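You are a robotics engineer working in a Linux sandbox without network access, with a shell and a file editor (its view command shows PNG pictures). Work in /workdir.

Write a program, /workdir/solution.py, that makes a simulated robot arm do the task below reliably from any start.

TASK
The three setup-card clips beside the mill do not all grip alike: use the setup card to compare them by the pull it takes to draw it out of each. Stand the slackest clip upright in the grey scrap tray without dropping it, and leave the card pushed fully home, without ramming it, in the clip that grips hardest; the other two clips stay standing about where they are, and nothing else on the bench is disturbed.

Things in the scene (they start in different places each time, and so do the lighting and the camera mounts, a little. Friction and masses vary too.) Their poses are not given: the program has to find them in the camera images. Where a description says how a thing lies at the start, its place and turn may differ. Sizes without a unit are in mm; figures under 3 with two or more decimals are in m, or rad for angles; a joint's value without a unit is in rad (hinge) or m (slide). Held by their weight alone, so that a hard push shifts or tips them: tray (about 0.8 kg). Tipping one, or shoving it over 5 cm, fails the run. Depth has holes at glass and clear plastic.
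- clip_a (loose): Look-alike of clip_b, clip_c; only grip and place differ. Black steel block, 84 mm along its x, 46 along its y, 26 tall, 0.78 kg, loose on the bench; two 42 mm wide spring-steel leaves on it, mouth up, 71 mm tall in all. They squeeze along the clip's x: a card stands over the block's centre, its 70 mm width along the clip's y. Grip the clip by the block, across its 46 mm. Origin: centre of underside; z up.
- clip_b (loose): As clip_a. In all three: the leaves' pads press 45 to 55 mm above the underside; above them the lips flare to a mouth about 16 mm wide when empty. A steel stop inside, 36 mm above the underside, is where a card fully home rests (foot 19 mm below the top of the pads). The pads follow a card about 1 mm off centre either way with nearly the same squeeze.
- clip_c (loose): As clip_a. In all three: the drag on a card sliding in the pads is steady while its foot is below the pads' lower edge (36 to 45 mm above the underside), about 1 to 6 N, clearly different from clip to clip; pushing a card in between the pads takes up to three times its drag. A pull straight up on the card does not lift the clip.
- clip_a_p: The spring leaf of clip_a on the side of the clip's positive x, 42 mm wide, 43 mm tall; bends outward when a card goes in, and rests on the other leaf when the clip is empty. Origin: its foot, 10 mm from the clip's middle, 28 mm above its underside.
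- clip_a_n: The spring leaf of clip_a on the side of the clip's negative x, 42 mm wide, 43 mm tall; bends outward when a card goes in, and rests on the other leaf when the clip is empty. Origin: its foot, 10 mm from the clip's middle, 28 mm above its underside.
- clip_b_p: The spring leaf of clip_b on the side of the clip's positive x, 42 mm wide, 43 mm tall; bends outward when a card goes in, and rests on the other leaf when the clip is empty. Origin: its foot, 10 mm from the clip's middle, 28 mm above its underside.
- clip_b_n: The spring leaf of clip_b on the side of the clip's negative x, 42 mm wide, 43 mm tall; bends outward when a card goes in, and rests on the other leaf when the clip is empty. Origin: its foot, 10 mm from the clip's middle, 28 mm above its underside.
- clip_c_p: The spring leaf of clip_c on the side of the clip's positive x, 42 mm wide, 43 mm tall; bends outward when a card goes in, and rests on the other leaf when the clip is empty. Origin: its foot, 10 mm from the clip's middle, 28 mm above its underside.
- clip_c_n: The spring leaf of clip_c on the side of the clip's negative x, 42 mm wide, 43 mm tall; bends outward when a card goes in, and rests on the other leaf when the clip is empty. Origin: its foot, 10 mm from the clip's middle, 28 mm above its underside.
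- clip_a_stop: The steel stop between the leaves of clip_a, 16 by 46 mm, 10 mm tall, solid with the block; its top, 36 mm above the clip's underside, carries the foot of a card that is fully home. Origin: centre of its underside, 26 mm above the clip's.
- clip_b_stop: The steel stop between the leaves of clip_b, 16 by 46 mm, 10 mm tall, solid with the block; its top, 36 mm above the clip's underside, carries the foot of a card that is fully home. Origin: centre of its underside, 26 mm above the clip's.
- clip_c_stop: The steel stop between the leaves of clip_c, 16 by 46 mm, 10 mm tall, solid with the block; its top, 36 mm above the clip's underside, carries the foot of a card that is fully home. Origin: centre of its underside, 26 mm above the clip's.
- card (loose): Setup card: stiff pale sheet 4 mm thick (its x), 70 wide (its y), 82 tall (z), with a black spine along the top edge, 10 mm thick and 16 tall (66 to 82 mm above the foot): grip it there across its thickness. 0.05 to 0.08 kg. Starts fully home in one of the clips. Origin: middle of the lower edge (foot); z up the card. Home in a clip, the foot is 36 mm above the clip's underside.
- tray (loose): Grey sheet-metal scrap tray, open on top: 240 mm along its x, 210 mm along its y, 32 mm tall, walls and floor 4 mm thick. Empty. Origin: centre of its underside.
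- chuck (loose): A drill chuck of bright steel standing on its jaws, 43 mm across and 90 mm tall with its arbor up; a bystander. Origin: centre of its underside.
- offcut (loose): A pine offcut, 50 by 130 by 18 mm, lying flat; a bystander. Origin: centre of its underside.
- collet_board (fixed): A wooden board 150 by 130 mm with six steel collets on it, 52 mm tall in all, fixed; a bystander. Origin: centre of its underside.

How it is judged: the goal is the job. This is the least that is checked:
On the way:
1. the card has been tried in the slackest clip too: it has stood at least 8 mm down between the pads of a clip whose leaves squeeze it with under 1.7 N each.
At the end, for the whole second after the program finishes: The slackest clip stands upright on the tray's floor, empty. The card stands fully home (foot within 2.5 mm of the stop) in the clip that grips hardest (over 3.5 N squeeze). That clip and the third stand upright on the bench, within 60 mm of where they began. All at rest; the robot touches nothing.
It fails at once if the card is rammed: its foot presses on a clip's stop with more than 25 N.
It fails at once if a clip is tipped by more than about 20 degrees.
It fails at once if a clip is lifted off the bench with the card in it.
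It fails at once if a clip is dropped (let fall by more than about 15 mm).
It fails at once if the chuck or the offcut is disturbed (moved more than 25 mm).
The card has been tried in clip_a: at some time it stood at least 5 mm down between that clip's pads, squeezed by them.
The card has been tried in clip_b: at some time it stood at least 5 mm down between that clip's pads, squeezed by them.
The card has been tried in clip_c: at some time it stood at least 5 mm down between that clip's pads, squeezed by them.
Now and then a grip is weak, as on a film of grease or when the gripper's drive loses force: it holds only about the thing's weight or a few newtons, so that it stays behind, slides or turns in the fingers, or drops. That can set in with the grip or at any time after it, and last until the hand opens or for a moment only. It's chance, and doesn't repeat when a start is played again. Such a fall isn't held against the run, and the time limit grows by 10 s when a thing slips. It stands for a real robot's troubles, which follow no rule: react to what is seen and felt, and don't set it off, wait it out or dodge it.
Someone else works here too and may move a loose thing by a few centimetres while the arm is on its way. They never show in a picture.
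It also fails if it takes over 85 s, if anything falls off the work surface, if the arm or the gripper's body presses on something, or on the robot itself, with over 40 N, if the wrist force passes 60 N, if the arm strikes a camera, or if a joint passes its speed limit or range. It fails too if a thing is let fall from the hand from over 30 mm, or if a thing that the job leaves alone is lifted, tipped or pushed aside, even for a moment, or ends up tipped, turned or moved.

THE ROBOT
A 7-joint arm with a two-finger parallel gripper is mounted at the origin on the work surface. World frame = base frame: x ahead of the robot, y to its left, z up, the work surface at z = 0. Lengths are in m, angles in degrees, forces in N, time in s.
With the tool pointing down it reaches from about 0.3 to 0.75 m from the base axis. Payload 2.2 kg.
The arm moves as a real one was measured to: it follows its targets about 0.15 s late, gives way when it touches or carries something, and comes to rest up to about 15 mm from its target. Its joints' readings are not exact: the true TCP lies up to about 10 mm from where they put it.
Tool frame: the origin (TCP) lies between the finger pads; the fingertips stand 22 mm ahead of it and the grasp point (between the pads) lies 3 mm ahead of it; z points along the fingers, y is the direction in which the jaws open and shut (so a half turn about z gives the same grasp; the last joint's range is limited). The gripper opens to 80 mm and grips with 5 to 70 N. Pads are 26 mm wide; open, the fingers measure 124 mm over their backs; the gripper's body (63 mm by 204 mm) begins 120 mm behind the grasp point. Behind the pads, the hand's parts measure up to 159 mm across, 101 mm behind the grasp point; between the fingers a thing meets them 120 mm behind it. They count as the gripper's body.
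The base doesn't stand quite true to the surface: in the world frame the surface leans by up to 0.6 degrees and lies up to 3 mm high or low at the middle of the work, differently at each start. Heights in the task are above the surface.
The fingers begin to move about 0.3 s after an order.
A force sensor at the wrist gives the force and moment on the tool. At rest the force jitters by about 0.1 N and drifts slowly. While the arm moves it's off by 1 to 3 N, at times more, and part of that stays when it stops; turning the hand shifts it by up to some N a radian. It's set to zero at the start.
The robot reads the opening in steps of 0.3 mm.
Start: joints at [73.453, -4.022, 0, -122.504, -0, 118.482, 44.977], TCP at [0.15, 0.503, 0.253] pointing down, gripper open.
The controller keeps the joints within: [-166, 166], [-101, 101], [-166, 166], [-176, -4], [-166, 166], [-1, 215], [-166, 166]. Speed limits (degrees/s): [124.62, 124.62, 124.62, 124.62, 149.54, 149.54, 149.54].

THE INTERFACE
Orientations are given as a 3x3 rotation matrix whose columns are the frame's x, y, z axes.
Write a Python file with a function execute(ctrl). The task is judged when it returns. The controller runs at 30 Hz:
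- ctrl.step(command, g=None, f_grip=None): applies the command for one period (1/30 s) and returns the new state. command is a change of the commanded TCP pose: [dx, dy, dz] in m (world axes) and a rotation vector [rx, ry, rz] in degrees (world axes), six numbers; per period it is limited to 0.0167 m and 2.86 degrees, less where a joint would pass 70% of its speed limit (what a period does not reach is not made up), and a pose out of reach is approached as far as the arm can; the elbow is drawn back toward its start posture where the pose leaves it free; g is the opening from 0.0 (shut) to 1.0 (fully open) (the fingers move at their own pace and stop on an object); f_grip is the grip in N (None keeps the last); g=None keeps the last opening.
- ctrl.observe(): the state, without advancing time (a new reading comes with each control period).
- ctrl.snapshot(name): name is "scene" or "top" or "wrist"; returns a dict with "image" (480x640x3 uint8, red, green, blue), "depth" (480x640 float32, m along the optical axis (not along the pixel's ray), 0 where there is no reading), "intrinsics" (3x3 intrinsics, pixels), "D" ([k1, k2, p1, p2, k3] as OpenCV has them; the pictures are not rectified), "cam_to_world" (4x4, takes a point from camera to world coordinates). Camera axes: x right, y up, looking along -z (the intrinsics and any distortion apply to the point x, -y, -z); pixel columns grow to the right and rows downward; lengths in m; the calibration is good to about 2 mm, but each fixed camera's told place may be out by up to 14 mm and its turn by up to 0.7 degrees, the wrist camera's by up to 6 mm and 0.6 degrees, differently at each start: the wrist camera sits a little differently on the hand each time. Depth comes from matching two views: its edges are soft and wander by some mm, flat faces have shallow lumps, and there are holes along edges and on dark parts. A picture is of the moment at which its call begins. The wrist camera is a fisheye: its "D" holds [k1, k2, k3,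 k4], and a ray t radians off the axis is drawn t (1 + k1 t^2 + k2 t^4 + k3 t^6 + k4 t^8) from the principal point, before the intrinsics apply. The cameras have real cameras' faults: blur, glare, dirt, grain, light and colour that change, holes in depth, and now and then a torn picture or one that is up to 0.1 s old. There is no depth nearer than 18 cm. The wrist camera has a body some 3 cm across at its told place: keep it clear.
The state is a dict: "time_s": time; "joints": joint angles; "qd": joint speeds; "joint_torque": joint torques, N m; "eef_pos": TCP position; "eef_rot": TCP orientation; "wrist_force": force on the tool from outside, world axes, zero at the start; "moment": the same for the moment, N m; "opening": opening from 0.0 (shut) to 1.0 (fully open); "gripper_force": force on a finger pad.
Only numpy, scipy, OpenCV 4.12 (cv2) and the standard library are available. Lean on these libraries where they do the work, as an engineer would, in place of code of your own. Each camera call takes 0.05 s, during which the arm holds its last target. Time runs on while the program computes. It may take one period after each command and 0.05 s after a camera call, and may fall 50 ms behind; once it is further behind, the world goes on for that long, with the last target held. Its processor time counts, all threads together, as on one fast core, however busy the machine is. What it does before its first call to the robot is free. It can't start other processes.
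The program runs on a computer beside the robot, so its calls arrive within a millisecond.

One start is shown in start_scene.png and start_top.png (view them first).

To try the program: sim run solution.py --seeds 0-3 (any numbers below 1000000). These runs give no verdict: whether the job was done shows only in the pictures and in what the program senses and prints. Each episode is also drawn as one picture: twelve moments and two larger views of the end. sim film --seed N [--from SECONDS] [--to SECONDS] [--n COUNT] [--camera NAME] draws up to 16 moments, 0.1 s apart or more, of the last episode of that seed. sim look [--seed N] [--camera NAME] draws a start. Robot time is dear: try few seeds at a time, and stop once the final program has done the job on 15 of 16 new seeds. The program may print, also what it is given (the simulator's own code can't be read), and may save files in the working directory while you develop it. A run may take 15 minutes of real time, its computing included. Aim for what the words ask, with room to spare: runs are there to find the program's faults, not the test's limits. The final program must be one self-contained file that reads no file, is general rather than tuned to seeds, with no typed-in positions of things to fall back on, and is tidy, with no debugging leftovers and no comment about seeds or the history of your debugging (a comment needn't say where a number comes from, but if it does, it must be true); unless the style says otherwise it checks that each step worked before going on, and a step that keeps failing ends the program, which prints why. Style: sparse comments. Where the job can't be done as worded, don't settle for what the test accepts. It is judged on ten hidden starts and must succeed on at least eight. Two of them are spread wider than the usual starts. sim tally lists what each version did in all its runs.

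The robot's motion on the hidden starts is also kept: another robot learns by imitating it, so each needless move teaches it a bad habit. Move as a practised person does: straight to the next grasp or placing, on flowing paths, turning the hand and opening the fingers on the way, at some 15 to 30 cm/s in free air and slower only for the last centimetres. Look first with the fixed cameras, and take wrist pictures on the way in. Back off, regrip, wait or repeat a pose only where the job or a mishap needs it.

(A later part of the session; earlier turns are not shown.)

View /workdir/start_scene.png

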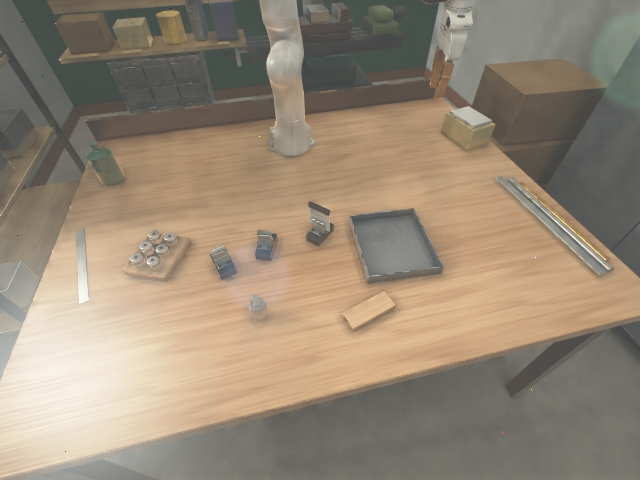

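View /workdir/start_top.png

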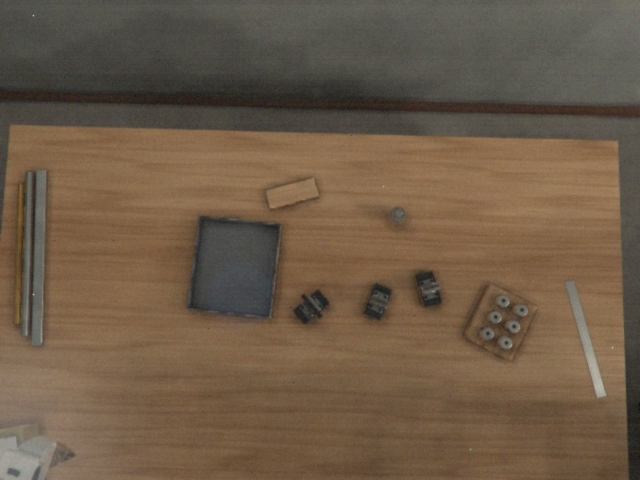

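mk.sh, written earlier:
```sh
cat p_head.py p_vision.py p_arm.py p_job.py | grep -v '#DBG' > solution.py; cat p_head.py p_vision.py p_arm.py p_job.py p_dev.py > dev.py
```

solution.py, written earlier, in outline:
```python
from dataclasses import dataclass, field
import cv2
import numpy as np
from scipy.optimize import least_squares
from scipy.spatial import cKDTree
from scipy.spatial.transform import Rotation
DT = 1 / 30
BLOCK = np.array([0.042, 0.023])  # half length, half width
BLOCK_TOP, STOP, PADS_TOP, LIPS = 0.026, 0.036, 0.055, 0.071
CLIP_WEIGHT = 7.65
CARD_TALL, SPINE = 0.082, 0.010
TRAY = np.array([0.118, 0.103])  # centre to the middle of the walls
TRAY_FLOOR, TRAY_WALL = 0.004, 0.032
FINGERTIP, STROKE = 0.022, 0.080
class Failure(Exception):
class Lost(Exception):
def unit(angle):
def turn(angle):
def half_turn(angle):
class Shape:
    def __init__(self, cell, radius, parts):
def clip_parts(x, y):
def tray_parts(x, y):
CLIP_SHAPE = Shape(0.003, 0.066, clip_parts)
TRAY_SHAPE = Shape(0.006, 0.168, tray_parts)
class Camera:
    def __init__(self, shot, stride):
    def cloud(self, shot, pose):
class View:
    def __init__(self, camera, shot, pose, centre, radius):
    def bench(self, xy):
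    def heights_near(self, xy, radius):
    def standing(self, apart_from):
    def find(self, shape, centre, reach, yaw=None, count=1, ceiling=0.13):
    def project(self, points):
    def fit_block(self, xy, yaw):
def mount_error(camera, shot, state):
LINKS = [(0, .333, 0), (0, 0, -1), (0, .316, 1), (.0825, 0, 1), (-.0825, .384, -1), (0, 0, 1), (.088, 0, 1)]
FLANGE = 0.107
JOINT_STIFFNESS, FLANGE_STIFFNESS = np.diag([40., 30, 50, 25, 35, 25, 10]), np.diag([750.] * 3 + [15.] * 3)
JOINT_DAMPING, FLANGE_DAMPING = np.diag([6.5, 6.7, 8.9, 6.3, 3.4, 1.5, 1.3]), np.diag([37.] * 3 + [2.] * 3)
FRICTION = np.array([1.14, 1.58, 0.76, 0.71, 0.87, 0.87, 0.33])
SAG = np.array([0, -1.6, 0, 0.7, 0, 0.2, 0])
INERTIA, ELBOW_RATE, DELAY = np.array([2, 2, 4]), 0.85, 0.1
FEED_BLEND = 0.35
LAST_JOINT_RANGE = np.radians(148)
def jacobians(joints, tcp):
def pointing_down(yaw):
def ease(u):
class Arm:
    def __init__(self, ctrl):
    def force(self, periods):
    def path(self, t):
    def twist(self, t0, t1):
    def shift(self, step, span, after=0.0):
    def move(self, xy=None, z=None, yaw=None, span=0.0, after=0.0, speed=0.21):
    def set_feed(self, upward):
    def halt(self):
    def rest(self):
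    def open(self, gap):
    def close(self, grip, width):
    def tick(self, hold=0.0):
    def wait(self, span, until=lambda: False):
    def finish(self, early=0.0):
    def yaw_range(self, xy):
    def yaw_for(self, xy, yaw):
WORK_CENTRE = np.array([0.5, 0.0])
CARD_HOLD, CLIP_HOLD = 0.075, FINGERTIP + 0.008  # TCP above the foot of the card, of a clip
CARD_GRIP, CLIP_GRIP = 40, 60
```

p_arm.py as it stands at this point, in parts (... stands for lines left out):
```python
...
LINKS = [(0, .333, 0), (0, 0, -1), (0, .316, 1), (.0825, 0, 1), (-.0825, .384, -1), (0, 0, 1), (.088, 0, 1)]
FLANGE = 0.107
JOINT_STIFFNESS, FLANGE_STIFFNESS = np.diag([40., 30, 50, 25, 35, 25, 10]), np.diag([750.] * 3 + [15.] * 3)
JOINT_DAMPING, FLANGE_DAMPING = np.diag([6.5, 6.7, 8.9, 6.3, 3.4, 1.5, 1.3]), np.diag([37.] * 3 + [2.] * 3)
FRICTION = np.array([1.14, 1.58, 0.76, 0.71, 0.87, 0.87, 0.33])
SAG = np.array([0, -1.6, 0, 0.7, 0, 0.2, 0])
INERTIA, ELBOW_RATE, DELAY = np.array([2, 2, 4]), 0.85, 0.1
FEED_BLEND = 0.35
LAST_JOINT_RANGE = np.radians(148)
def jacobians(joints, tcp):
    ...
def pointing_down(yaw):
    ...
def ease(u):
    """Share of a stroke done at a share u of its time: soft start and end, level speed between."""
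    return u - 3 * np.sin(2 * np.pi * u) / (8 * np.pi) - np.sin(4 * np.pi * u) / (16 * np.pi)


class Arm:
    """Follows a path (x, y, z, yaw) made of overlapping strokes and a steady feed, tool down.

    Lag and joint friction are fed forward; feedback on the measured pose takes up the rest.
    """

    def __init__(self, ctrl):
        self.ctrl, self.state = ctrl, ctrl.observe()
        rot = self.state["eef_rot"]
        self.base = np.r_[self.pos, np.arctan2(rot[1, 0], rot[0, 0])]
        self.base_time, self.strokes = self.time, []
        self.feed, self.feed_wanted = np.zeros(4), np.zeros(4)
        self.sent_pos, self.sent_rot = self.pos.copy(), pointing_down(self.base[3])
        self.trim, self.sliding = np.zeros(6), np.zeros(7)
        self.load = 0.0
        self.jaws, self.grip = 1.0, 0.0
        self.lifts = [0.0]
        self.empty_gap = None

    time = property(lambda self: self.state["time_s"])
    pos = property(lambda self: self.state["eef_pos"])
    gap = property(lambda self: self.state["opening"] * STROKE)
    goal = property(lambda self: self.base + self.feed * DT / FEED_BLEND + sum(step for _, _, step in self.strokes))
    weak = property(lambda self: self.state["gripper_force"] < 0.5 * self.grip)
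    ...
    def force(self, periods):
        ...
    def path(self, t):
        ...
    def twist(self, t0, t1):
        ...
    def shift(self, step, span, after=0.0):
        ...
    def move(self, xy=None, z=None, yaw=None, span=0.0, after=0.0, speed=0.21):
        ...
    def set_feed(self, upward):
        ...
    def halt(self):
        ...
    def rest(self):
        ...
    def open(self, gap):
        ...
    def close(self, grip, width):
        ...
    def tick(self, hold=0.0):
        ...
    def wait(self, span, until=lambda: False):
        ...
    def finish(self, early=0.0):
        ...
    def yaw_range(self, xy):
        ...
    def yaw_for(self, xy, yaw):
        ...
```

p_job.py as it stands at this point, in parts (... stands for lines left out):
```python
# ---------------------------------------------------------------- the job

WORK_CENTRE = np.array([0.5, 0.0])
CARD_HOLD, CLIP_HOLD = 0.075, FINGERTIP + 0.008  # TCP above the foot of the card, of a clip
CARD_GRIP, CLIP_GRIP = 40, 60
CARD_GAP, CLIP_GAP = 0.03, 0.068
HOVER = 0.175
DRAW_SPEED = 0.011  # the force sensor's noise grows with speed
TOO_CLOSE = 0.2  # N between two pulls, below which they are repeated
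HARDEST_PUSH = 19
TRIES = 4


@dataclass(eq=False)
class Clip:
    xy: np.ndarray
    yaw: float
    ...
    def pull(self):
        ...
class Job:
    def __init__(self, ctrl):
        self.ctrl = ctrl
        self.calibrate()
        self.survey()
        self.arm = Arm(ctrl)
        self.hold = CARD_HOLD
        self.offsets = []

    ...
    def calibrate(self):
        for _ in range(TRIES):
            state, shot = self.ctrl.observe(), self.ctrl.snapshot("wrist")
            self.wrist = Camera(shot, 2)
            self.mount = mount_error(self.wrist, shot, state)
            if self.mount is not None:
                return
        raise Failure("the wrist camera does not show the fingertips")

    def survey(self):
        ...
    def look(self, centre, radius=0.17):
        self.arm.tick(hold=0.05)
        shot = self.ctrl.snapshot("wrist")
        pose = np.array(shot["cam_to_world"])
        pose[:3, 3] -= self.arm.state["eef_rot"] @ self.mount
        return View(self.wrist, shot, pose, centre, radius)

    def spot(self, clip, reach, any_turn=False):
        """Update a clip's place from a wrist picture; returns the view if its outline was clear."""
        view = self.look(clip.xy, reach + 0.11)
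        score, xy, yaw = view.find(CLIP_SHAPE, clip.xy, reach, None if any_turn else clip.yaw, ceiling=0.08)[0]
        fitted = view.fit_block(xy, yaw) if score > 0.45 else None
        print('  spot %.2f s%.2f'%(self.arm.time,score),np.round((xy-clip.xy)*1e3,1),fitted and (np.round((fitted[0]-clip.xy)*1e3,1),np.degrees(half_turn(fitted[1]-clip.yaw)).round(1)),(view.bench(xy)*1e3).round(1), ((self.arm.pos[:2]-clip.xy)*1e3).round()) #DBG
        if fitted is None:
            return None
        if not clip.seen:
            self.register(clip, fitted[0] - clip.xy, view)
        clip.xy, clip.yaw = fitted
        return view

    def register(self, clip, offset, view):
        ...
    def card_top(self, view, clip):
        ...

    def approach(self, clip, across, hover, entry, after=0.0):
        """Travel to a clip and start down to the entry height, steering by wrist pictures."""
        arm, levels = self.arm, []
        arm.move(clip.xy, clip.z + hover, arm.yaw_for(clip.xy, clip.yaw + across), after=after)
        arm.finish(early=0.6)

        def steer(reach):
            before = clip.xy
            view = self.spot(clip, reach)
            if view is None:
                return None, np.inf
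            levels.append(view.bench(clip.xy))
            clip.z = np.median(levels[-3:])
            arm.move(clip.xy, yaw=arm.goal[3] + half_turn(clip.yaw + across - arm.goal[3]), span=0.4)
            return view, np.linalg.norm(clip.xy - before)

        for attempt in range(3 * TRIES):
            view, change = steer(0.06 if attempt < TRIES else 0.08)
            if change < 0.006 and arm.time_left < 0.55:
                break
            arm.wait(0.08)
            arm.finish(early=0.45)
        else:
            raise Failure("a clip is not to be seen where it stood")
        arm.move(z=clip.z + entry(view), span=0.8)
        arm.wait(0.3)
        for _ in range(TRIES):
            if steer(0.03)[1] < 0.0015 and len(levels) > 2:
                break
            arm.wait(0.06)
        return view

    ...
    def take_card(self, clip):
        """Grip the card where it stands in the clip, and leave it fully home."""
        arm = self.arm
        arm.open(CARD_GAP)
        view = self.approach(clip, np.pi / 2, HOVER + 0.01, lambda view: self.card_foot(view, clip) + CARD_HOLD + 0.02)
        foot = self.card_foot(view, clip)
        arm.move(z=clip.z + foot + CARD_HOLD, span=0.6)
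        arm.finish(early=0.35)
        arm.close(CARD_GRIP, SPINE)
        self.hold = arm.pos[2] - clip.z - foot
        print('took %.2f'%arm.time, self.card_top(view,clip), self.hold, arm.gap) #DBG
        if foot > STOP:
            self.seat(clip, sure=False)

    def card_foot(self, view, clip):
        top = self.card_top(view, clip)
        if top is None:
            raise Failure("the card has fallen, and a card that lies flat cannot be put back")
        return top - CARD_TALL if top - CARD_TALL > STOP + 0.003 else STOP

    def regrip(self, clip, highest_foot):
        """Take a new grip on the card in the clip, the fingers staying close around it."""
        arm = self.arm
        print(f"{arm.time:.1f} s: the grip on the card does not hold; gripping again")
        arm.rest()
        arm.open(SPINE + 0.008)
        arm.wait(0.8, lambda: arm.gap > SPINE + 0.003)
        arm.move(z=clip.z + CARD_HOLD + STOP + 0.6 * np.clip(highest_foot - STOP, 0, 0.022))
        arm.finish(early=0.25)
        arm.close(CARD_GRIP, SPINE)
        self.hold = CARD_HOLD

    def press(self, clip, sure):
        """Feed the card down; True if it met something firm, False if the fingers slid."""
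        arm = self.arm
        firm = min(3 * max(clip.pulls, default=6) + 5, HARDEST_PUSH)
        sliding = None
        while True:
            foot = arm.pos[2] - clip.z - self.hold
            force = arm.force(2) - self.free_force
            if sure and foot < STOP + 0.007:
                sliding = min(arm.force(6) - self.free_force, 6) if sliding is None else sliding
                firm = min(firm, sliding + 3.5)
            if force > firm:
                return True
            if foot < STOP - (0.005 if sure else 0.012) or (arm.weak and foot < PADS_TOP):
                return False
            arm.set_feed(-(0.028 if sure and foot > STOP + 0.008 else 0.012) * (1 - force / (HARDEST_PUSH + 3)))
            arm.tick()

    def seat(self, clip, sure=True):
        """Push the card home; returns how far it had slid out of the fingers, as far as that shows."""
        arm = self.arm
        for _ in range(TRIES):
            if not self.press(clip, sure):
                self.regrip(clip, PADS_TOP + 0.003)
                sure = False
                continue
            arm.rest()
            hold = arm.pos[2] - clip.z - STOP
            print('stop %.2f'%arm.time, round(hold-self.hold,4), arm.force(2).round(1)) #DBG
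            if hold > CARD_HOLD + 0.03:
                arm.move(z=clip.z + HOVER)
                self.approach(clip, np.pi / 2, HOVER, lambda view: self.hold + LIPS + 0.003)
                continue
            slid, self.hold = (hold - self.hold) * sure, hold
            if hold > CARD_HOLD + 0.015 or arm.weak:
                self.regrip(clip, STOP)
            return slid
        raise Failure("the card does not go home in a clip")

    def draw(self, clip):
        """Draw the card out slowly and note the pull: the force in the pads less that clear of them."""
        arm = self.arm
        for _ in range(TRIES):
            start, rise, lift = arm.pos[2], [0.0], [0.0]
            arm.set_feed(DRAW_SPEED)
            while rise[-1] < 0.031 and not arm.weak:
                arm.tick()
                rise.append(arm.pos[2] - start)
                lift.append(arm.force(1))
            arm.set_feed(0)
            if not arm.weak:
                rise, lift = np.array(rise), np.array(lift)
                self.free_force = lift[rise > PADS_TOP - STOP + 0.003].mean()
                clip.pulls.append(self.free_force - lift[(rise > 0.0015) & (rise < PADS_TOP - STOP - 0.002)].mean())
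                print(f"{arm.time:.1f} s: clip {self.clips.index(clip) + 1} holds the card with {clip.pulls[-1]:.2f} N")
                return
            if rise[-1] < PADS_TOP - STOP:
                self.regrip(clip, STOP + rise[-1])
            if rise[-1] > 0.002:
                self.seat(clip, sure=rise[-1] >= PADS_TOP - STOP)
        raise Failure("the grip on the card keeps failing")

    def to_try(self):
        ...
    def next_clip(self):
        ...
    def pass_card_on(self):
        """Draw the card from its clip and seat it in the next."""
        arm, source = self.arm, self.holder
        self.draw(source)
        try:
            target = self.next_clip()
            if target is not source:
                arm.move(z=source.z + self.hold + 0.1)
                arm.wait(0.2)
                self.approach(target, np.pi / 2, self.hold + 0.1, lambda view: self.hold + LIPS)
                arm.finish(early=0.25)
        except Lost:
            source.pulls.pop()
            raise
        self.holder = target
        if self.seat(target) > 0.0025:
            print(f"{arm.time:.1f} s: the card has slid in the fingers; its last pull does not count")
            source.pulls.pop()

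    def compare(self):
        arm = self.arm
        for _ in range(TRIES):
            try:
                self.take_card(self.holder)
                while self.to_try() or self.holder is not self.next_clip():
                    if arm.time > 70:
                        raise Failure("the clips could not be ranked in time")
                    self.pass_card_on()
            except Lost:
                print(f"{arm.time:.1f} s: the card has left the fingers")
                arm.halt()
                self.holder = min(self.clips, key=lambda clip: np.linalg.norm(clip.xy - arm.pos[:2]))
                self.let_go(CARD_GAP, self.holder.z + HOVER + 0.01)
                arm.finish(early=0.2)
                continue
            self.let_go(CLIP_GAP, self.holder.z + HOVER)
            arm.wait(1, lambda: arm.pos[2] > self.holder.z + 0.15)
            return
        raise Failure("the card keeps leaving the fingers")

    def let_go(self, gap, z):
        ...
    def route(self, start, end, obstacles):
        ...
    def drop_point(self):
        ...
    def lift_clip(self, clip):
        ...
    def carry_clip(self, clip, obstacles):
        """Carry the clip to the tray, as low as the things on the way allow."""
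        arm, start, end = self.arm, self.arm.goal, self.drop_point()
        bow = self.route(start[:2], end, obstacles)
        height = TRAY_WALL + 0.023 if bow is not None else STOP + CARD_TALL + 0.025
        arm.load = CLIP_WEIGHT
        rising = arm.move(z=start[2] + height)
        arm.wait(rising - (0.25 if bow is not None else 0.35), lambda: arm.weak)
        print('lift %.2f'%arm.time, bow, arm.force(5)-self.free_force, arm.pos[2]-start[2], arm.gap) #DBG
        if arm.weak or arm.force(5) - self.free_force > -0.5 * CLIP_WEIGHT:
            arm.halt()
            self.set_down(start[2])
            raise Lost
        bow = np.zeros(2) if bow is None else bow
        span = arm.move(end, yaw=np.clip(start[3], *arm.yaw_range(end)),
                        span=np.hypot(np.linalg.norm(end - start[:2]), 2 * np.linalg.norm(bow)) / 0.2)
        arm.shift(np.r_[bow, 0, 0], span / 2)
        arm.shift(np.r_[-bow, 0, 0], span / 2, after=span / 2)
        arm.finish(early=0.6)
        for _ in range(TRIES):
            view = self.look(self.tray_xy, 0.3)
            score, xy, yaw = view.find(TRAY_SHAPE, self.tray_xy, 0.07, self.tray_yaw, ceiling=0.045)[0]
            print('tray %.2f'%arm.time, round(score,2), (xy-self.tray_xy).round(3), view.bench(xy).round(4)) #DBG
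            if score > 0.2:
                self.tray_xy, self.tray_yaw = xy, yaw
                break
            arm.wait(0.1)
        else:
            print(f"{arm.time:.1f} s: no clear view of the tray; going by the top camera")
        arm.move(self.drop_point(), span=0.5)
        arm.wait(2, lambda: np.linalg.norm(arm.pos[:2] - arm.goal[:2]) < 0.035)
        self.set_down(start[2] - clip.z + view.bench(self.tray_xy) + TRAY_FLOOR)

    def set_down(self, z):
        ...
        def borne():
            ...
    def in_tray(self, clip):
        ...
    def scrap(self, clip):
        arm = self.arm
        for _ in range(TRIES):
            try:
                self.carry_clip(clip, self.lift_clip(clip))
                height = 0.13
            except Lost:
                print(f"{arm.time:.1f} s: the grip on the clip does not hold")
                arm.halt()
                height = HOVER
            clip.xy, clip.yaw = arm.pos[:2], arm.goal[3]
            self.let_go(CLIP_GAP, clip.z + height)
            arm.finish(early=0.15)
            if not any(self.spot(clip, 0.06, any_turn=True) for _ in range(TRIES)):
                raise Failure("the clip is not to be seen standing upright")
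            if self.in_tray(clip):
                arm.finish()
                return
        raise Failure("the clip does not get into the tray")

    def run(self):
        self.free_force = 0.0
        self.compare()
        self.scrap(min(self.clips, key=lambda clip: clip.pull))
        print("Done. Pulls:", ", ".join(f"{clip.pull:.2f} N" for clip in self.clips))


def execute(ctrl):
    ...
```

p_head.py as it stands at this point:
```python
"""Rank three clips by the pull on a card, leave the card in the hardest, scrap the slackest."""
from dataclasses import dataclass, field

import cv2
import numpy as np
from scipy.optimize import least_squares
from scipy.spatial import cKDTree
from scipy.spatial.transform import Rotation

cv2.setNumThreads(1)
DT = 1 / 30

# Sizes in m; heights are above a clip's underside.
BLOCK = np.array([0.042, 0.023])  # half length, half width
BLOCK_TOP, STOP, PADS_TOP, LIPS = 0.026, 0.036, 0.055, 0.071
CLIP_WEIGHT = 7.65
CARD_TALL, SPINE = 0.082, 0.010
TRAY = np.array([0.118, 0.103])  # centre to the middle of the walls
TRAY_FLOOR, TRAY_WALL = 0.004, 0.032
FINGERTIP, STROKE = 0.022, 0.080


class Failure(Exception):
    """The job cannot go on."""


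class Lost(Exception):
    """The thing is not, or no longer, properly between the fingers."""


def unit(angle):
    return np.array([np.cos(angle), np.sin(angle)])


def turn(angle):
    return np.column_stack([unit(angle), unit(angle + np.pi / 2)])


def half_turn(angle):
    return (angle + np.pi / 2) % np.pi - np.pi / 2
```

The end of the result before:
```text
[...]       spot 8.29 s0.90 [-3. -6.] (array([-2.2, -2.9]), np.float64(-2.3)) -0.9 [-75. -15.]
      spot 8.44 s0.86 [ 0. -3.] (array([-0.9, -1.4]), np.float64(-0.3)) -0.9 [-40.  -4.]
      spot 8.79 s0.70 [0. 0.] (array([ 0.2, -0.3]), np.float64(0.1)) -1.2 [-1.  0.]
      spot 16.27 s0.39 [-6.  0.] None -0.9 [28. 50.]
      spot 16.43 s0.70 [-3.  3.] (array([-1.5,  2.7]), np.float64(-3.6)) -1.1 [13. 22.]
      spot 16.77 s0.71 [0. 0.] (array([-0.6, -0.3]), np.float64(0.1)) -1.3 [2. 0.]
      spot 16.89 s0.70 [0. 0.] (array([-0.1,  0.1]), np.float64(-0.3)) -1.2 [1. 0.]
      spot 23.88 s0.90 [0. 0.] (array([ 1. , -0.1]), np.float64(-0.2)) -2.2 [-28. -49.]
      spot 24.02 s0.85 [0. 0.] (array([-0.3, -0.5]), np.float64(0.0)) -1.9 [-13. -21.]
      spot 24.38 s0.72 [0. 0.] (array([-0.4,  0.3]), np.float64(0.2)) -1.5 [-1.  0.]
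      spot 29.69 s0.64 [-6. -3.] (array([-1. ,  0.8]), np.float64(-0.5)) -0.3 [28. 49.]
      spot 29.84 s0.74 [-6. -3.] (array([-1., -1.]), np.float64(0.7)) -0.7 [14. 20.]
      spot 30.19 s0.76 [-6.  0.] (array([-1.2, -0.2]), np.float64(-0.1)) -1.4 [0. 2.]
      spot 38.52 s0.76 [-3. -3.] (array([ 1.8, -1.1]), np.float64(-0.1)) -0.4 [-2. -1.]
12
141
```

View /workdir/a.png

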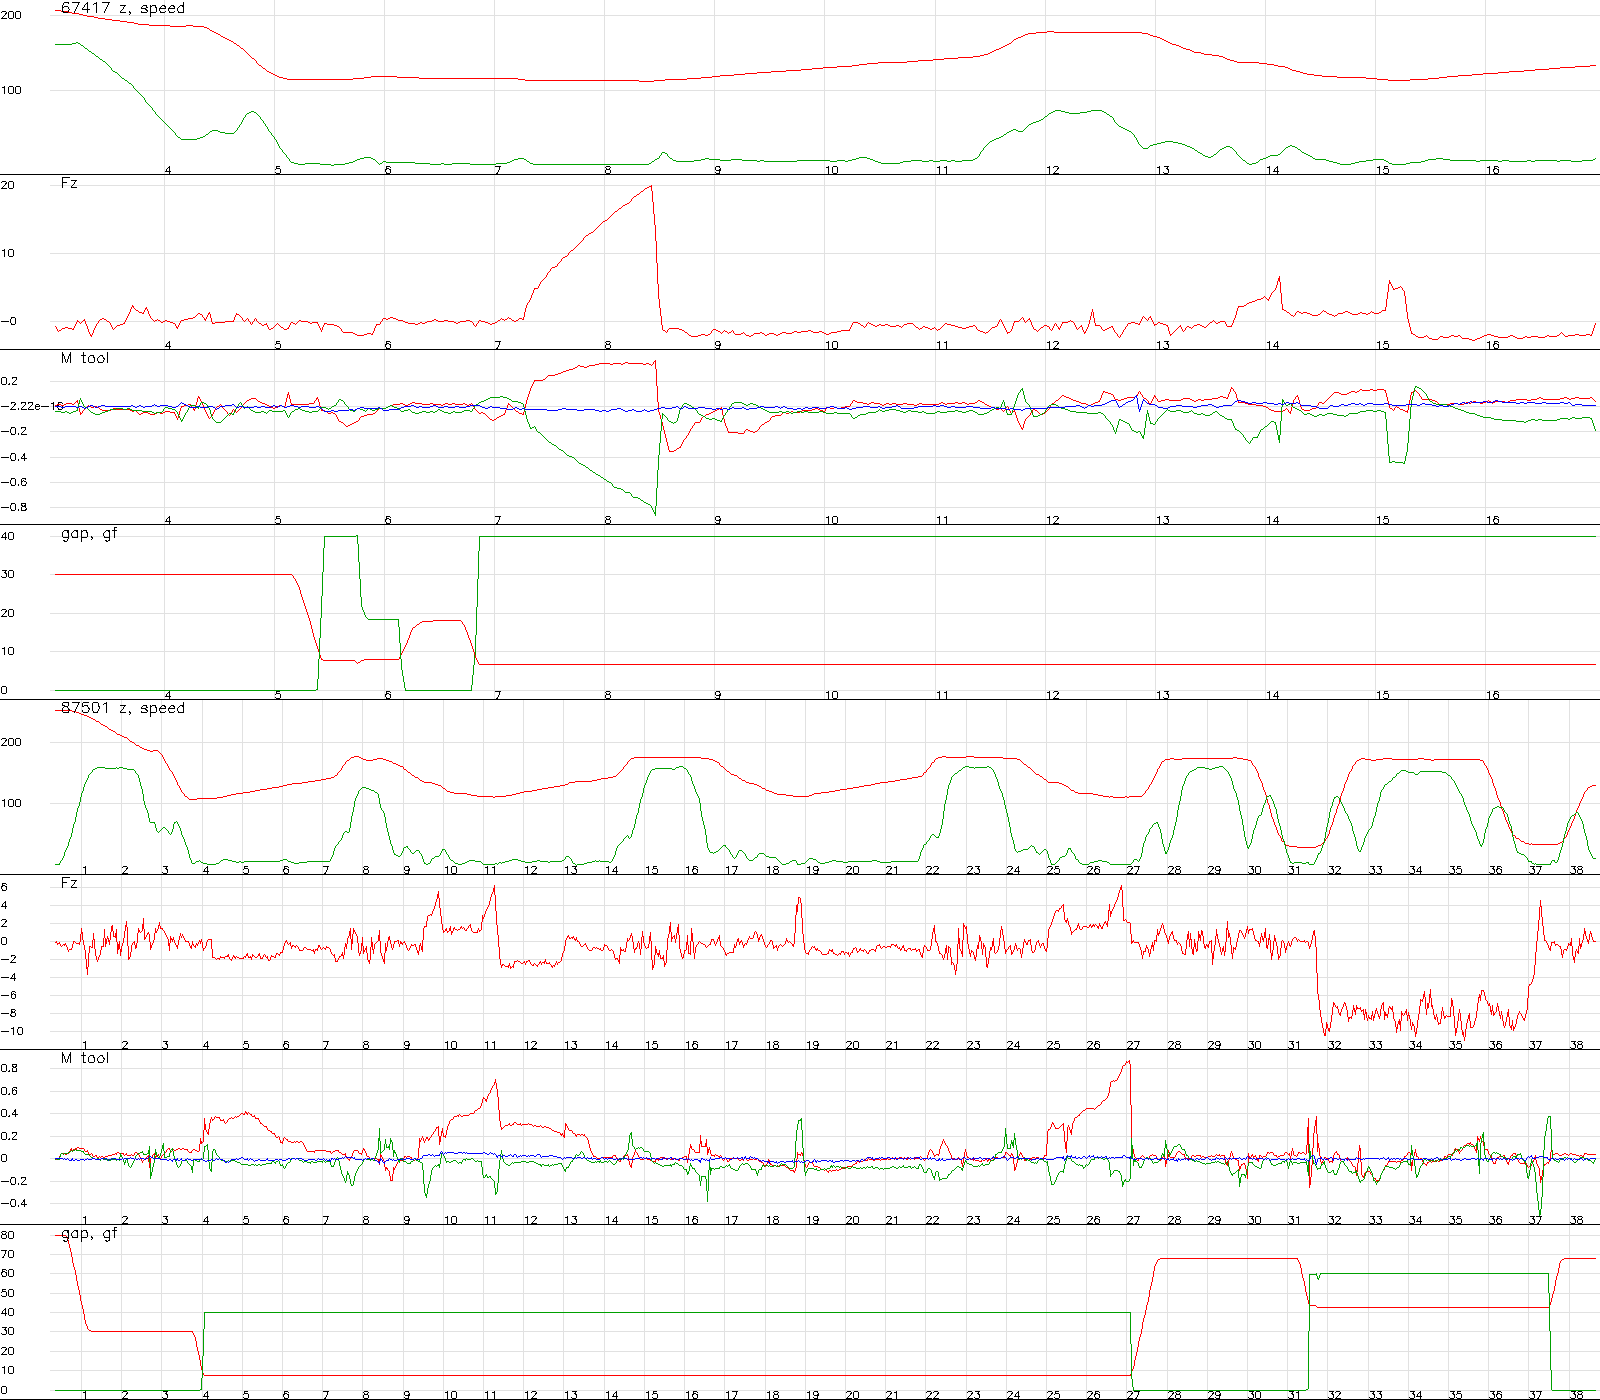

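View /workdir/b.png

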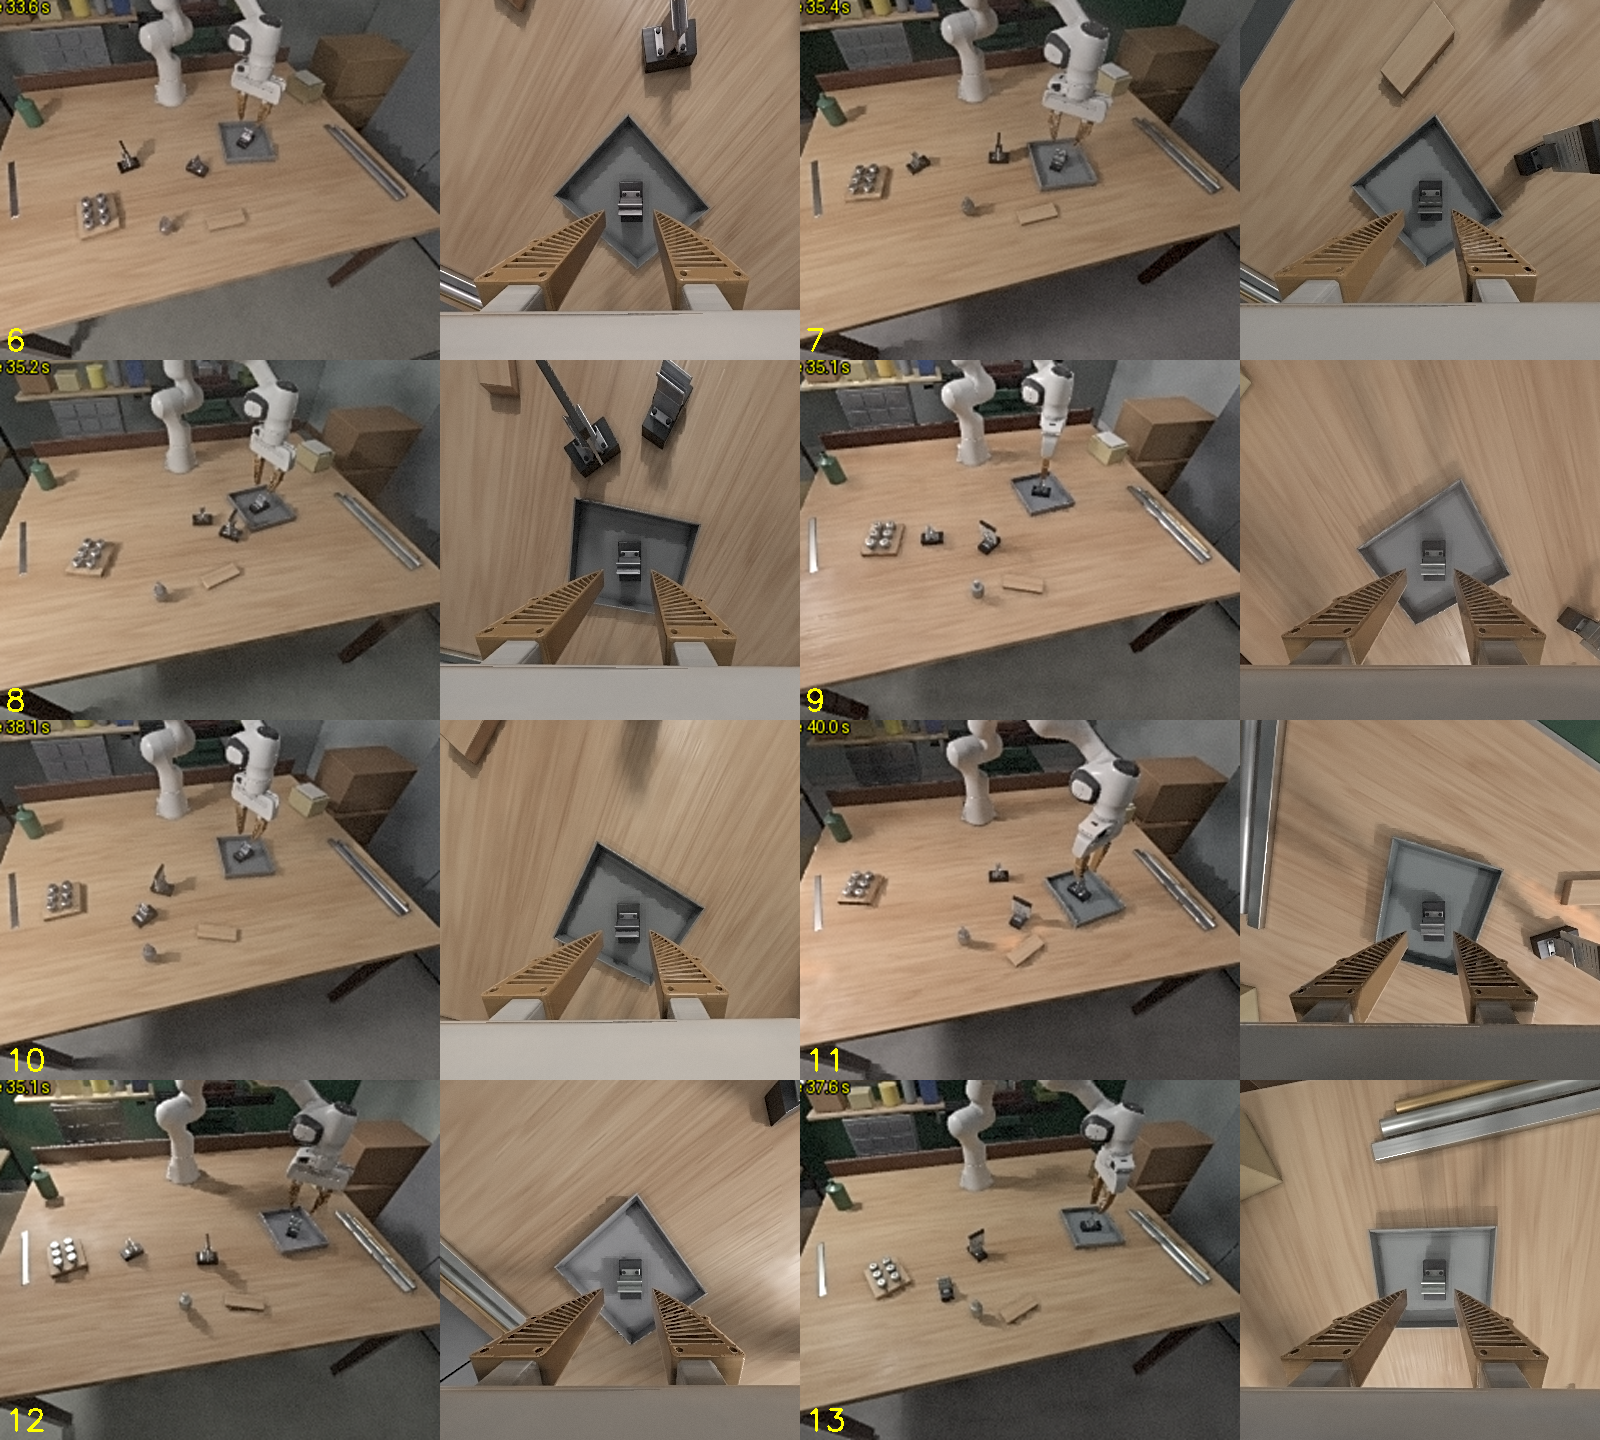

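```bash
cd /workdir; cat > n2.py <<'E'
import pickle,glob,numpy as np
import solution as S
np.set_printoptions(precision=2,suppress=True,linewidth=170)
for f in sorted(glob.glob('data/r_*')):
    log,snaps=pickle.load(open(f,'rb'));g=lambda k:np.array([l[2][k] for l in log]);t=g('time_s');z=g('eef_pos')[:,2];v=np.gradient(z,t)
    M=np.einsum('nij,ni->nj',g('eef_rot'),g('moment'))[:,0];F=g('wrist_force')[:,2]
    from scipy.ndimage import label,uniform_filter1d as u
    L,n=label((u(v,9)>.005)&(u(v,9)<.022));o=[]
    for k in range(1,n+1):
        i=np.where(L==k)[0]
        if len(i)<70:continue
        r=z[i]-z[i[0]];a=(r>.002)&(r<.016);b=(r>.026)&(r<.032);d=F[i][(r>.022)&(r<.031)].mean()-F[i][a].mean();m=M[i][a].mean()-M[i][b].mean();o.append('%.1fN %+.2f (%+.1fmm)'%(d,m,m/d/.17))
    sh=snaps[1][1];V=S.View(S.Camera(sh,1),sh,sh['cam_to_world'],S.WORK_CENTRE,.75);r=V.find(S.CLIP_SHAPE,S.WORK_CENTRE,(.3,.5),count=4);tr=V.find(S.TRAY_SHAPE,S.WORK_CENTRE,(.3,.62),count=2)
    print(f[7:12],' | '.join(o),np.array([x[0] for x in r+tr]),S.mount_error(S.Camera(snaps[0][1],2),snaps[0][1],snaps[0][2])*1e3,'gfmin',g('gripper_force')[(g('opening')<.6)&(np.array([l[1] for l in log])==0)&(g('gripper_force')>1)].min().round())
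for f in sorted(glob.glob('data/p0*')):
    sh=pickle.load(open(f,'rb'))['scene'];V=S.View(S.Camera(sh,1),sh,sh['cam_to_world'],S.WORK_CENTRE,.75);r=V.find(S.CLIP_SHAPE,S.WORK_CENTRE,(.3,.5),count=4);tr=V.find(S.TRAY_SHAPE,S.WORK_CENTRE,(.3,.62),count=2)
    print([(round(s,2),*xy.round(3).tolist(),round(np.degrees(y)),int((V.heights_near(xy,.04)>.085).sum())) for s,xy,y in r+tr])
E
python3 n2.py
```

```text
06012 0.9N -0.34 (-2.2mm) | 0.4N +0.02 (+0.2mm) [0.88 0.85 0.84 0.47 0.69 0.36] [ 0.51 -0.3   0.  ] gfmin 22.0
07484 1.0N +0.16 (+0.9mm) | 0.5N +0.11 (+1.2mm) [0.84 0.83 0.78 0.47 0.73 0.34] [-1.85 -2.26  0.  ] gfmin 23.0
16132 0.8N +0.04 (+0.3mm) | 0.4N +0.16 (+2.5mm) [0.81 0.77 0.76 0.45 0.64 0.33] [-0.62 -2.06  0.  ] gfmin 21.0
30883 1.0N +0.23 (+1.3mm) | 0.6N +0.15 (+1.4mm) [0.88 0.85 0.8  0.45 0.83 0.35] [4.73 1.22 0.  ] gfmin 23.0
49868 1.0N +0.00 (+0.0mm) | 0.5N -0.10 (-1.1mm) [0.85 0.82 0.8  0.47 0.68 0.34] [-4.57  0.63  0.  ] gfmin 2.0
59575 1.1N -0.27 (-1.5mm) | 0.5N +0.04 (+0.5mm) [0.83 0.81 0.81 0.47 0.67 0.31] [-0.98  1.15  0.  ] gfmin 21.0
67417 1.1N -0.14 (-0.8mm) | 0.4N +0.03 (+0.5mm) [0.86 0.82 0.73 0.47 0.67 0.35] [-3.11 -4.14  0.  ] gfmin 1.0
69241  [0.91 0.82 0.71 0.46 0.79 0.33] [-3.34  1.26  0.  ] gfmin 3.0
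73884 0.9N +0.12 (+0.8mm) | 0.6N +0.03 (+0.3mm) [0.87 0.87 0.84 0.46 0.67 0.32] [ 0.96 -0.25  0.  ] gfmin 22.0
79506 0.9N -0.05 (-0.3mm) | 0.2N -0.03 (-0.7mm) [0.85 0.8  0.78 0.43 0.64 0.32] [0.01 2.86 0.  ] gfmin 11.0
81587  [0.86 0.86 0.77 0.42 0.63 0.31] [-2.75 -4.69  0.  ] gfmin 21.0
87501 1.0N +0.28 (+1.7mm) | 0.5N -0.08 (-1.0mm) [0.9  0.82 0.81 0.43 0.8  0.32] [-4.55  1.48  0.  ] gfmin 23.0
88162 1.0N +0.10 (+0.6mm) | 0.1N +0.15 (+5.8mm) [0.87 0.86 0.72 0.47 0.53 0.28] [0.37 2.12 0.  ] gfmin 2.0
91834 0.9N -0.04 (-0.2mm) | 0.4N +0.12 (+1.7mm) [0.86 0.84 0.72 0.42 0.69 0.33] [ 1.7  -1.22  0.  ] gfmin 1.0
[(0.46, 0.719, -0.375, 90, 0), (0.43, 0.398, -0.198, 60, 112), (0.4, 0.461, 0.129, 100, 0), (0.39, 0.614, -0.369, 90, 0), (0.89, 0.59, 0.306, 170, 0), (0.41, 0.59, 0.096, 170, 0)]
[(0.58, 0.641, -0.144, 50, 0), (0.48, 0.491, -0.258, 90, 54), (0.4, 0.536, -0.378, 90, 0), (0.4, 0.473, 0.021, 130, 0), (0.85, 0.512, 0.276, 170, 0), (0.31, 0.62, 0.048, 170, 0)]
[(0.43, 0.554, -0.072, 140, 0), (0.39, 0.467, 0.198, 40, 114), (0.39, 0.452, -0.153, 30, 0), (0.37, 0.488, -0.474, 90, 0), (0.78, 0.494, 0.426, 0, 0), (0.34, 0.608, 0.618, 170, 0)]
[(0.58, 0.608, -0.237, 100, 85), (0.49, 0.569, 0.144, 70, 0), (0.46, 0.722, -0.435, 110, 0), (0.45, 0.575, -0.09, 30, 0), (0.8, 0.56, 0.426, 10, 0), (0.33, 0.62, 0.432, 10, 0)]
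[(0.46, 0.563, -0.159, 140, 0), (0.42, 0.428, -0.117, 120, 0), (0.42, 0.491, 0.144, 100, 138), (0.39, 0.563, -0.378, 110, 0), (0.71, 0.41, 0.408, 0, 0), (0.28, 0.308, 0.612, 0, 0)]
[(0.49, 0.512, -0.108, 100, 74), (0.46, 0.56, -0.27, 70, 0), (0.39, 0.521, -0.396, 100, 0), (0.38, 0.539, 0.069, 150, 0), (0.8, 0.428, 0.276, 0, 0), (0.3, 0.488, 0.282, 0, 0)]
```

```bash
cd /workdir; python3 - <<'E'
def rep(s,a,b):
    assert s.count(a)==1,(a,s.count(a));return s.replace(a,b)
s=open('p_arm.py').read()
s=rep(s,"< 0.5 * self.grip","< 0.7 * self.grip")
open('p_arm.py','w').write(s)
s=open('p_job.py').read()
s=rep(s,"        self.offsets = []\n","        self.free_force = 0.0\n        self.offsets = []\n")
s=rep(s,"        self.free_force = 0.0\n        self.compare()","        self.compare()")
s=rep(s,'''        raise Failure("the wrist camera does not show the fingertips")''','''        print("The wrist camera does not show the fingertips; going by its told place")
        self.mount = np.zeros(3)''')
s=rep(s,'''any_turn=False):
        """Update a clip's place from a wrist picture; returns the view if its outline was clear."""''','''any_turn=False, rough=False):
        """Update a clip's place from a wrist picture (rough: by depth alone if need be); None if unseen."""''')
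s=rep(s,'''        fitted = view.fit_block(xy, yaw) if score > 0.45 else None
''','''        if score < 0.45 or any(np.linalg.norm(other.xy - xy) < 0.04 for other in self.clips if other is not clip):
            print('  spot %.2f s%.2f miss'%(self.arm.time,score)) #DBG
            return None
        fitted = view.fit_block(xy, yaw) or ((xy, yaw) if rough else None)
''')
s=rep(s,"def steer(reach):","def steer(reach, rough=False):")
s=rep(s,"self.spot(clip, reach)\n","self.spot(clip, reach, any_turn=rough, rough=rough)\n")
s=rep(s,"steer(0.06 if attempt < TRIES else 0.08)","steer(0.066) if attempt < TRIES + 1 else steer(0.085, rough=True)")
a=s.index("    def regrip(");b=s.index("    def draw(")
s=s[:a]+'''    def regrip(self, clip, highest_foot):
        """Take a new grip on the card in the clip, the fingers staying close around it."""
        arm = self.arm
        print(f"{arm.time:.1f} s: the grip on the card does not hold; gripping again")
        arm.rest()
        arm.open(SPINE + 0.008)
        arm.wait(0.8, lambda: arm.gap > SPINE + 0.003)
        arm.move(z=clip.z + CARD_HOLD + STOP + 0.6 * np.clip(highest_foot - STOP, 0, 0.022))
        arm.finish(early=0.25)
        arm.close(CARD_GRIP, SPINE)
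        self.hold = CARD_HOLD

    def press(self, clip, sure, entered):
        """Feed the card down; True if it met something firm, False if the fingers slid.

        sure: the card's height in the fingers is known. entered: its foot is between the pads.
        """
        arm = self.arm
        drag = max(clip.pulls, default=HARDEST_DRAG)
        firm = drag + 4 if entered else min(3 * drag + 5, HARDEST_PUSH)
        sliding = None
        while True:
            foot = arm.pos[2] - clip.z - self.hold
            force = arm.force(2) - self.free_force
            if sliding is None and foot < STOP + 0.007:
                sliding = min(arm.force(6) - self.free_force, HARDEST_DRAG)
            if force > firm or (sure and abs(foot - STOP) < 0.002 and force > sliding + 3.5):
                return True
            if foot < STOP - (0.005 if sure else 0.012) or (arm.weak and foot < PADS_TOP):
                return False
            arm.set_feed(-(0.028 if sure and foot > STOP + 0.008 else 0.012) * (1 - force / (HARDEST_PUSH + 3)))
            arm.tick()

    def seat(self, clip, sure=True, entered=False):
        """Push the card home; returns how far it had slid out of the fingers, as far as that shows."""
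        arm = self.arm
        for _ in range(TRIES):
            if not self.press(clip, sure, entered):
                self.regrip(clip, PADS_TOP + 0.003)
                sure = False
                continue
            arm.rest()
            hold = arm.pos[2] - clip.z - STOP
            print('stop %.2f'%arm.time, round(hold-self.hold,4), arm.force(2).round(1)) #DBG
            if hold > CARD_HOLD + 0.03:
                print(f"{arm.time:.1f} s: the card has missed the clip's mouth")
                arm.move(z=clip.z + self.hold + CARD_CLEAR)
                self.approach(clip, np.pi / 2, self.hold + CARD_CLEAR, lambda view: self.hold + LIPS)
                continue
            slid, self.hold = (hold - self.hold) * sure, hold
            if hold > CARD_HOLD + 0.015 or arm.weak:
                self.regrip(clip, STOP)
            return slid
        raise Failure("the card does not go home in a clip")

'''+s[b:]
s=rep(s,'''            if rise[-1] < PADS_TOP - STOP:
                self.regrip(clip, STOP + rise[-1])
            if rise[-1] > 0.002:
                self.seat(clip, sure=rise[-1] >= PADS_TOP - STOP)
''','''            if rise[-1] > PADS_TOP - STOP - 0.003:
                self.seat(clip)
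                continue
            self.regrip(clip, STOP + rise[-1])
            if rise[-1] > 0.001:
                self.seat(clip, sure=False, entered=True)
''')
s=rep(s,"self.seat(clip, sure=False)\n","self.seat(clip, sure=False, entered=foot < PADS_TOP - 0.003)\n")
s=rep(s,"HARDEST_PUSH = 19\n","HARDEST_DRAG, HARDEST_PUSH = 6, 19\n")
s=rep(s,"HOVER = 0.175\n","HOVER = 0.175  # TCP height of the empty hand in travel\nCARD_CLEAR = 0.1  # height of the card's foot in travel\n")
s=rep(s,"source.z + self.hold + 0.1)","source.z + self.hold + CARD_CLEAR)")
s=rep(s,"np.pi / 2, self.hold + 0.1,","np.pi / 2, self.hold + CARD_CLEAR,")
s=rep(s,'''            arm.wait(1, lambda: arm.pos[2] > self.holder.z + 0.15)
            return
        raise Failure("the card keeps leaving the fingers")''','''            arm.wait(1, lambda: arm.pos[2] > self.holder.z + 0.136)
            top = self.card_top(self.look(self.holder.xy), self.holder)
            print('top',top) #DBG
            if top is None or top < STOP + CARD_TALL + 0.003:
                return
            print(f"{arm.time:.1f} s: the card stands too high")
        raise Failure("the card cannot be brought home")''')
s=rep(s,"        height = TRAY_WALL + 0.023 if bow","        height = LIPS if bow")
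s=rep(s,"rising - (0.25 if bow is not None else 0.35)","rising / 2")
s=rep(s,"self.spot(clip, 0.06, any_turn=True) for","self.spot(clip, reach, any_turn=True, rough=True) for")
s=rep(s,"                height = 0.13\n","                height, reach = 0.13, 0.03\n")
s=rep(s,"                height = HOVER\n","                height, reach = HOVER, 0.09\n")
open('p_job.py','w').write(s)
s=open('p_head.py').read()
s=rep(s,"TRAY_FLOOR, TRAY_WALL = 0.004, 0.032","TRAY_FLOOR = 0.004");open('p_head.py','w').write(s)
E
cat > p_fault.py <<'E'

# fault injection: the fingers are held slightly off the thing while the readings pretend otherwise
class _Fault:
    def __init__(s, c, mode): s.c, s.mode, s.on, s.done, s.z0, s.n, s.tg, s.up = c, mode, False, False, None, 0, None, False
    def snapshot(s, n): return s.c.snapshot(n)
    def fake(s, st):
        if s.on or (s.done and st['time_s'] < s.done):
            st = dict(st); st['opening'] = s.gap; st['gripper_force'] = 3. if s.mode == 'felt_push' and st['time_s'] > s.t0 + .3 else s.f
        return st
    def observe(s): return s.fake(s.c.observe())
    def step(s, cmd, g=None, f=None):
        st = s.c.observe(); z, t = st['eef_pos'][2], st['time_s']; card = st['gripper_force'] > 35 and st['opening'] < .2; clip = st['gripper_force'] > 50
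        if card and s.z0 is None: s.z0 = z
        if card and z > s.z0 + .05: s.up = True
        if not s.on and not s.done:
            m = s.mode
            if (m == 'stay' and card and z > s.z0 + .008) or (m == 'moment' and card and z > s.z0 + .003) or (m in ('push', 'felt_push') and card and s.up and z < s.z0 + .024) or (m == 'clip' and clip):
                s.on, s.t0, s.gap, s.f = True, t, st['opening'], f; print('FAULT on', m, round(t, 2))
        if s.on:
            if g > 0 or (s.mode == 'stay' and z > s.z0 + .038) or (s.mode == 'moment' and t > s.t0 + .6): s.on = False; s.done = t + (.3 if s.mode == 'moment' else .01); print('FAULT off', round(t, 2))
            else: g = .047 / .08 if s.mode == 'clip' else .0105 / .08
        if s.mode == 'clip' and not s.on and not s.done and g == 0 and f == 60:
            s.tg = s.tg or t; g = .047 / .08
            if t > s.tg + .6: s.on, s.t0, s.gap, s.f = True, t, .0432 / .08, 60; print('FAULT on clip')
        return s.fake(s.c.step(cmd, g, f))
_ex2 = execute
def execute(ctrl): _ex2(_Fault(ctrl, MODE))
E
sh mk.sh; i=20; for m in stay moment push felt_push clip; do cat dev.py p_fault.py > f_$m.py; echo "MODE='$m'" >> f_$m.py; sim run f_$m.py --seeds $i | grep -v 'spot\|drawn'; i=$((i+1)); done
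```

```text
seed 20: ran (45.89 s, 0.26 s of it while the program computed)
  peaks (forces smoothed over 0.04 s; joint_speed as a share of its limit): {'wrist_N': 11.45, 'joint_speed': 0.37}; upsets: ['clip_a was moved 26 mm at 3.3 s']
  printed:
    took 5.19 0.11846054864380395 0.07479080268825294 0.007596521739130434
    FAULT on stay 5.99
    8.1 s: clip 2 holds the card with 1.12 N
    FAULT off 8.32
    8.8 s: the card has left the fingers
    took 11.31 0.13059779190387844 0.07497168687172864 0.007596521739130434
    stop 12.97 -0.0001 10.4
    15.9 s: clip 2 holds the card with 1.09 N
    stop 19.57 -0.0005 3.6
    22.5 s: clip 3 holds the card with 0.47 N
    stop 27.04 0.0001 4.7
    29.9 s: clip 1 holds the card with 1.95 N
    stop 31.88 0.0001 4.9
    top 0.11827506345647441
    lift 38.24 None -7.398299461508309 0.05928589245771752 0.043533913043478256
    tray 41.34 0.64 [0.018 0.   ] 0.0033
    down 43.06 -0.0005 True
    Done. Pulls: 1.95 N, 1.09 N, 0.47 N
    log 93838 end 44.5
1 run
seed 21: ran (40.75 s, 0.25 s of it while the program computed)
  peaks (forces smoothed over 0.04 s; joint_speed as a share of its limit): {'wrist_N': 11.37, 'joint_speed': 0.41}
  printed:
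    took 5.10 0.11786455824533602 0.07478395122387582 0.007596521739130434
    FAULT on moment 5.5
    FAULT off 6.13
    6.4 s: the grip on the card does not hold; gripping again
    stop 8.83 -0.0004 10.1
    11.7 s: clip 2 holds the card with 0.82 N
    stop 16.08 0.0007 5.4
    19.0 s: clip 3 holds the card with 2.13 N
    stop 23.13 0.0001 4.2
    26.0 s: clip 1 holds the card with 0.38 N
    stop 30.70 -0.0004 6.3
    top 0.11801616520480189
    lift 35.47 [-0. -0.] -9.811351989430522 0.019881774786470928 0.043241739130434775
    tray 36.63 0.48 [0. 0.] 0.0067
    down 37.95 0.0007 True
    Done. Pulls: 0.38 N, 0.82 N, 2.13 N
    log 63345 end 39.4
1 run
seed 22: ran (41.93 s, 0.26 s of it while the program computed)
  peaks (forces smoothed over 0.04 s; joint_speed as a share of its limit): {'wrist_N': 19.53, 'joint_speed': 0.5}
  printed:
    took 5.17 0.11842382564179932 0.07497698912939552 0.007596521739130434
    8.1 s: clip 3 holds the card with 1.01 N
    FAULT on push 10.69
    12.4 s: the grip on the card does not hold; gripping again
    FAULT off 12.36
    13.6 s: the grip on the card does not hold; gripping again
    stop 16.99 0.0011 18.6
    19.9 s: clip 2 holds the card with 2.22 N
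    stop 24.44 0.0012 3.7
    27.3 s: clip 1 holds the card with 0.40 N
    stop 32.02 -0.0 5.2
    top 0.11822972032189073
    lift 36.69 [-0.  0.] -9.614037950915971 0.01927525325442825 0.04265739130434782
    tray 37.73 0.54 [0.    0.006] 0.0002
    down 39.11 0.0005 True
    Done. Pulls: 0.40 N, 2.22 N, 1.01 N
    log 11007 end 40.6
1 run
seed 23: ran (46.29 s, 0.24 s of it while the program computed)
  peaks (forces smoothed over 0.04 s; joint_speed as a share of its limit): {'wrist_N': 20.2, 'joint_speed': 0.56}; upsets: ['clip_a was moved 27 mm at 18.7 s']
  printed:
    took 3.93 0.11809405164002812 0.0748411363186279 0.007596521739130434
    5.5 s: the grip on the card does not hold; gripping again
    stop 9.50 -0.006 19.1
    12.4 s: clip 2 holds the card with 1.31 N
    FAULT on felt_push 15.72
    16.2 s: the grip on the card does not hold; gripping again
    FAULT off 16.18
    stop 20.35 -0.0084 18.8
    23.2 s: clip 1 holds the card with 1.95 N
    stop 27.10 0.0008 3.4
    30.0 s: clip 3 holds the card with 0.39 N
    stop 34.00 -0.0002 5.6
    top 0.11806007675913316
    lift 38.80 None -9.627727651951409 0.05906422283162269 0.041780869565217385
    tray 41.60 0.53 [-0.006  0.   ] 0.0109
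    down 43.45 -0.0007 True
    Done. Pulls: 1.95 N, 1.31 N, 0.39 N
    log 52289 end 44.9
1 run
seed 24: ran (41.41 s, 0.28 s of it while the program computed)
  peaks (forces smoothed over 0.04 s; joint_speed as a share of its limit): {'wrist_N': 9.7, 'joint_speed': 0.58}; upsets: ['clip_a was moved 35 mm at 8.9 s']
  printed:
    took 3.57 0.11728526317868535 0.07520337047737707 0.007596521739130434
    3.6 s: the grip on the card does not hold; gripping again
    7.6 s: clip 3 holds the card with 1.08 N
    stop 11.82 -0.0001 4.7
    14.7 s: clip 1 holds the card with 2.06 N
    stop 18.43 0.0 3.4
    21.3 s: clip 2 holds the card with 0.26 N
    stop 25.50 0.0002 5.1
    top 0.11833972218277332
    FAULT on clip
    lift 29.73 None -2.124133985883526 0.0627684366066766 0.0432
    down 30.50 0.022 True
    30.5 s: the grip on the clip does not hold
    FAULT off 30.5
    lift 34.47 None -8.73611177829662 0.059269118583398325 0.04265739130434782
    tray 36.83 0.48 [0.012 0.006] 0.0055
    down 38.62 -0.0003 True
    Done. Pulls: 2.06 N, 0.26 N, 1.08 N
    log 00938 end 40.0
1 run
```

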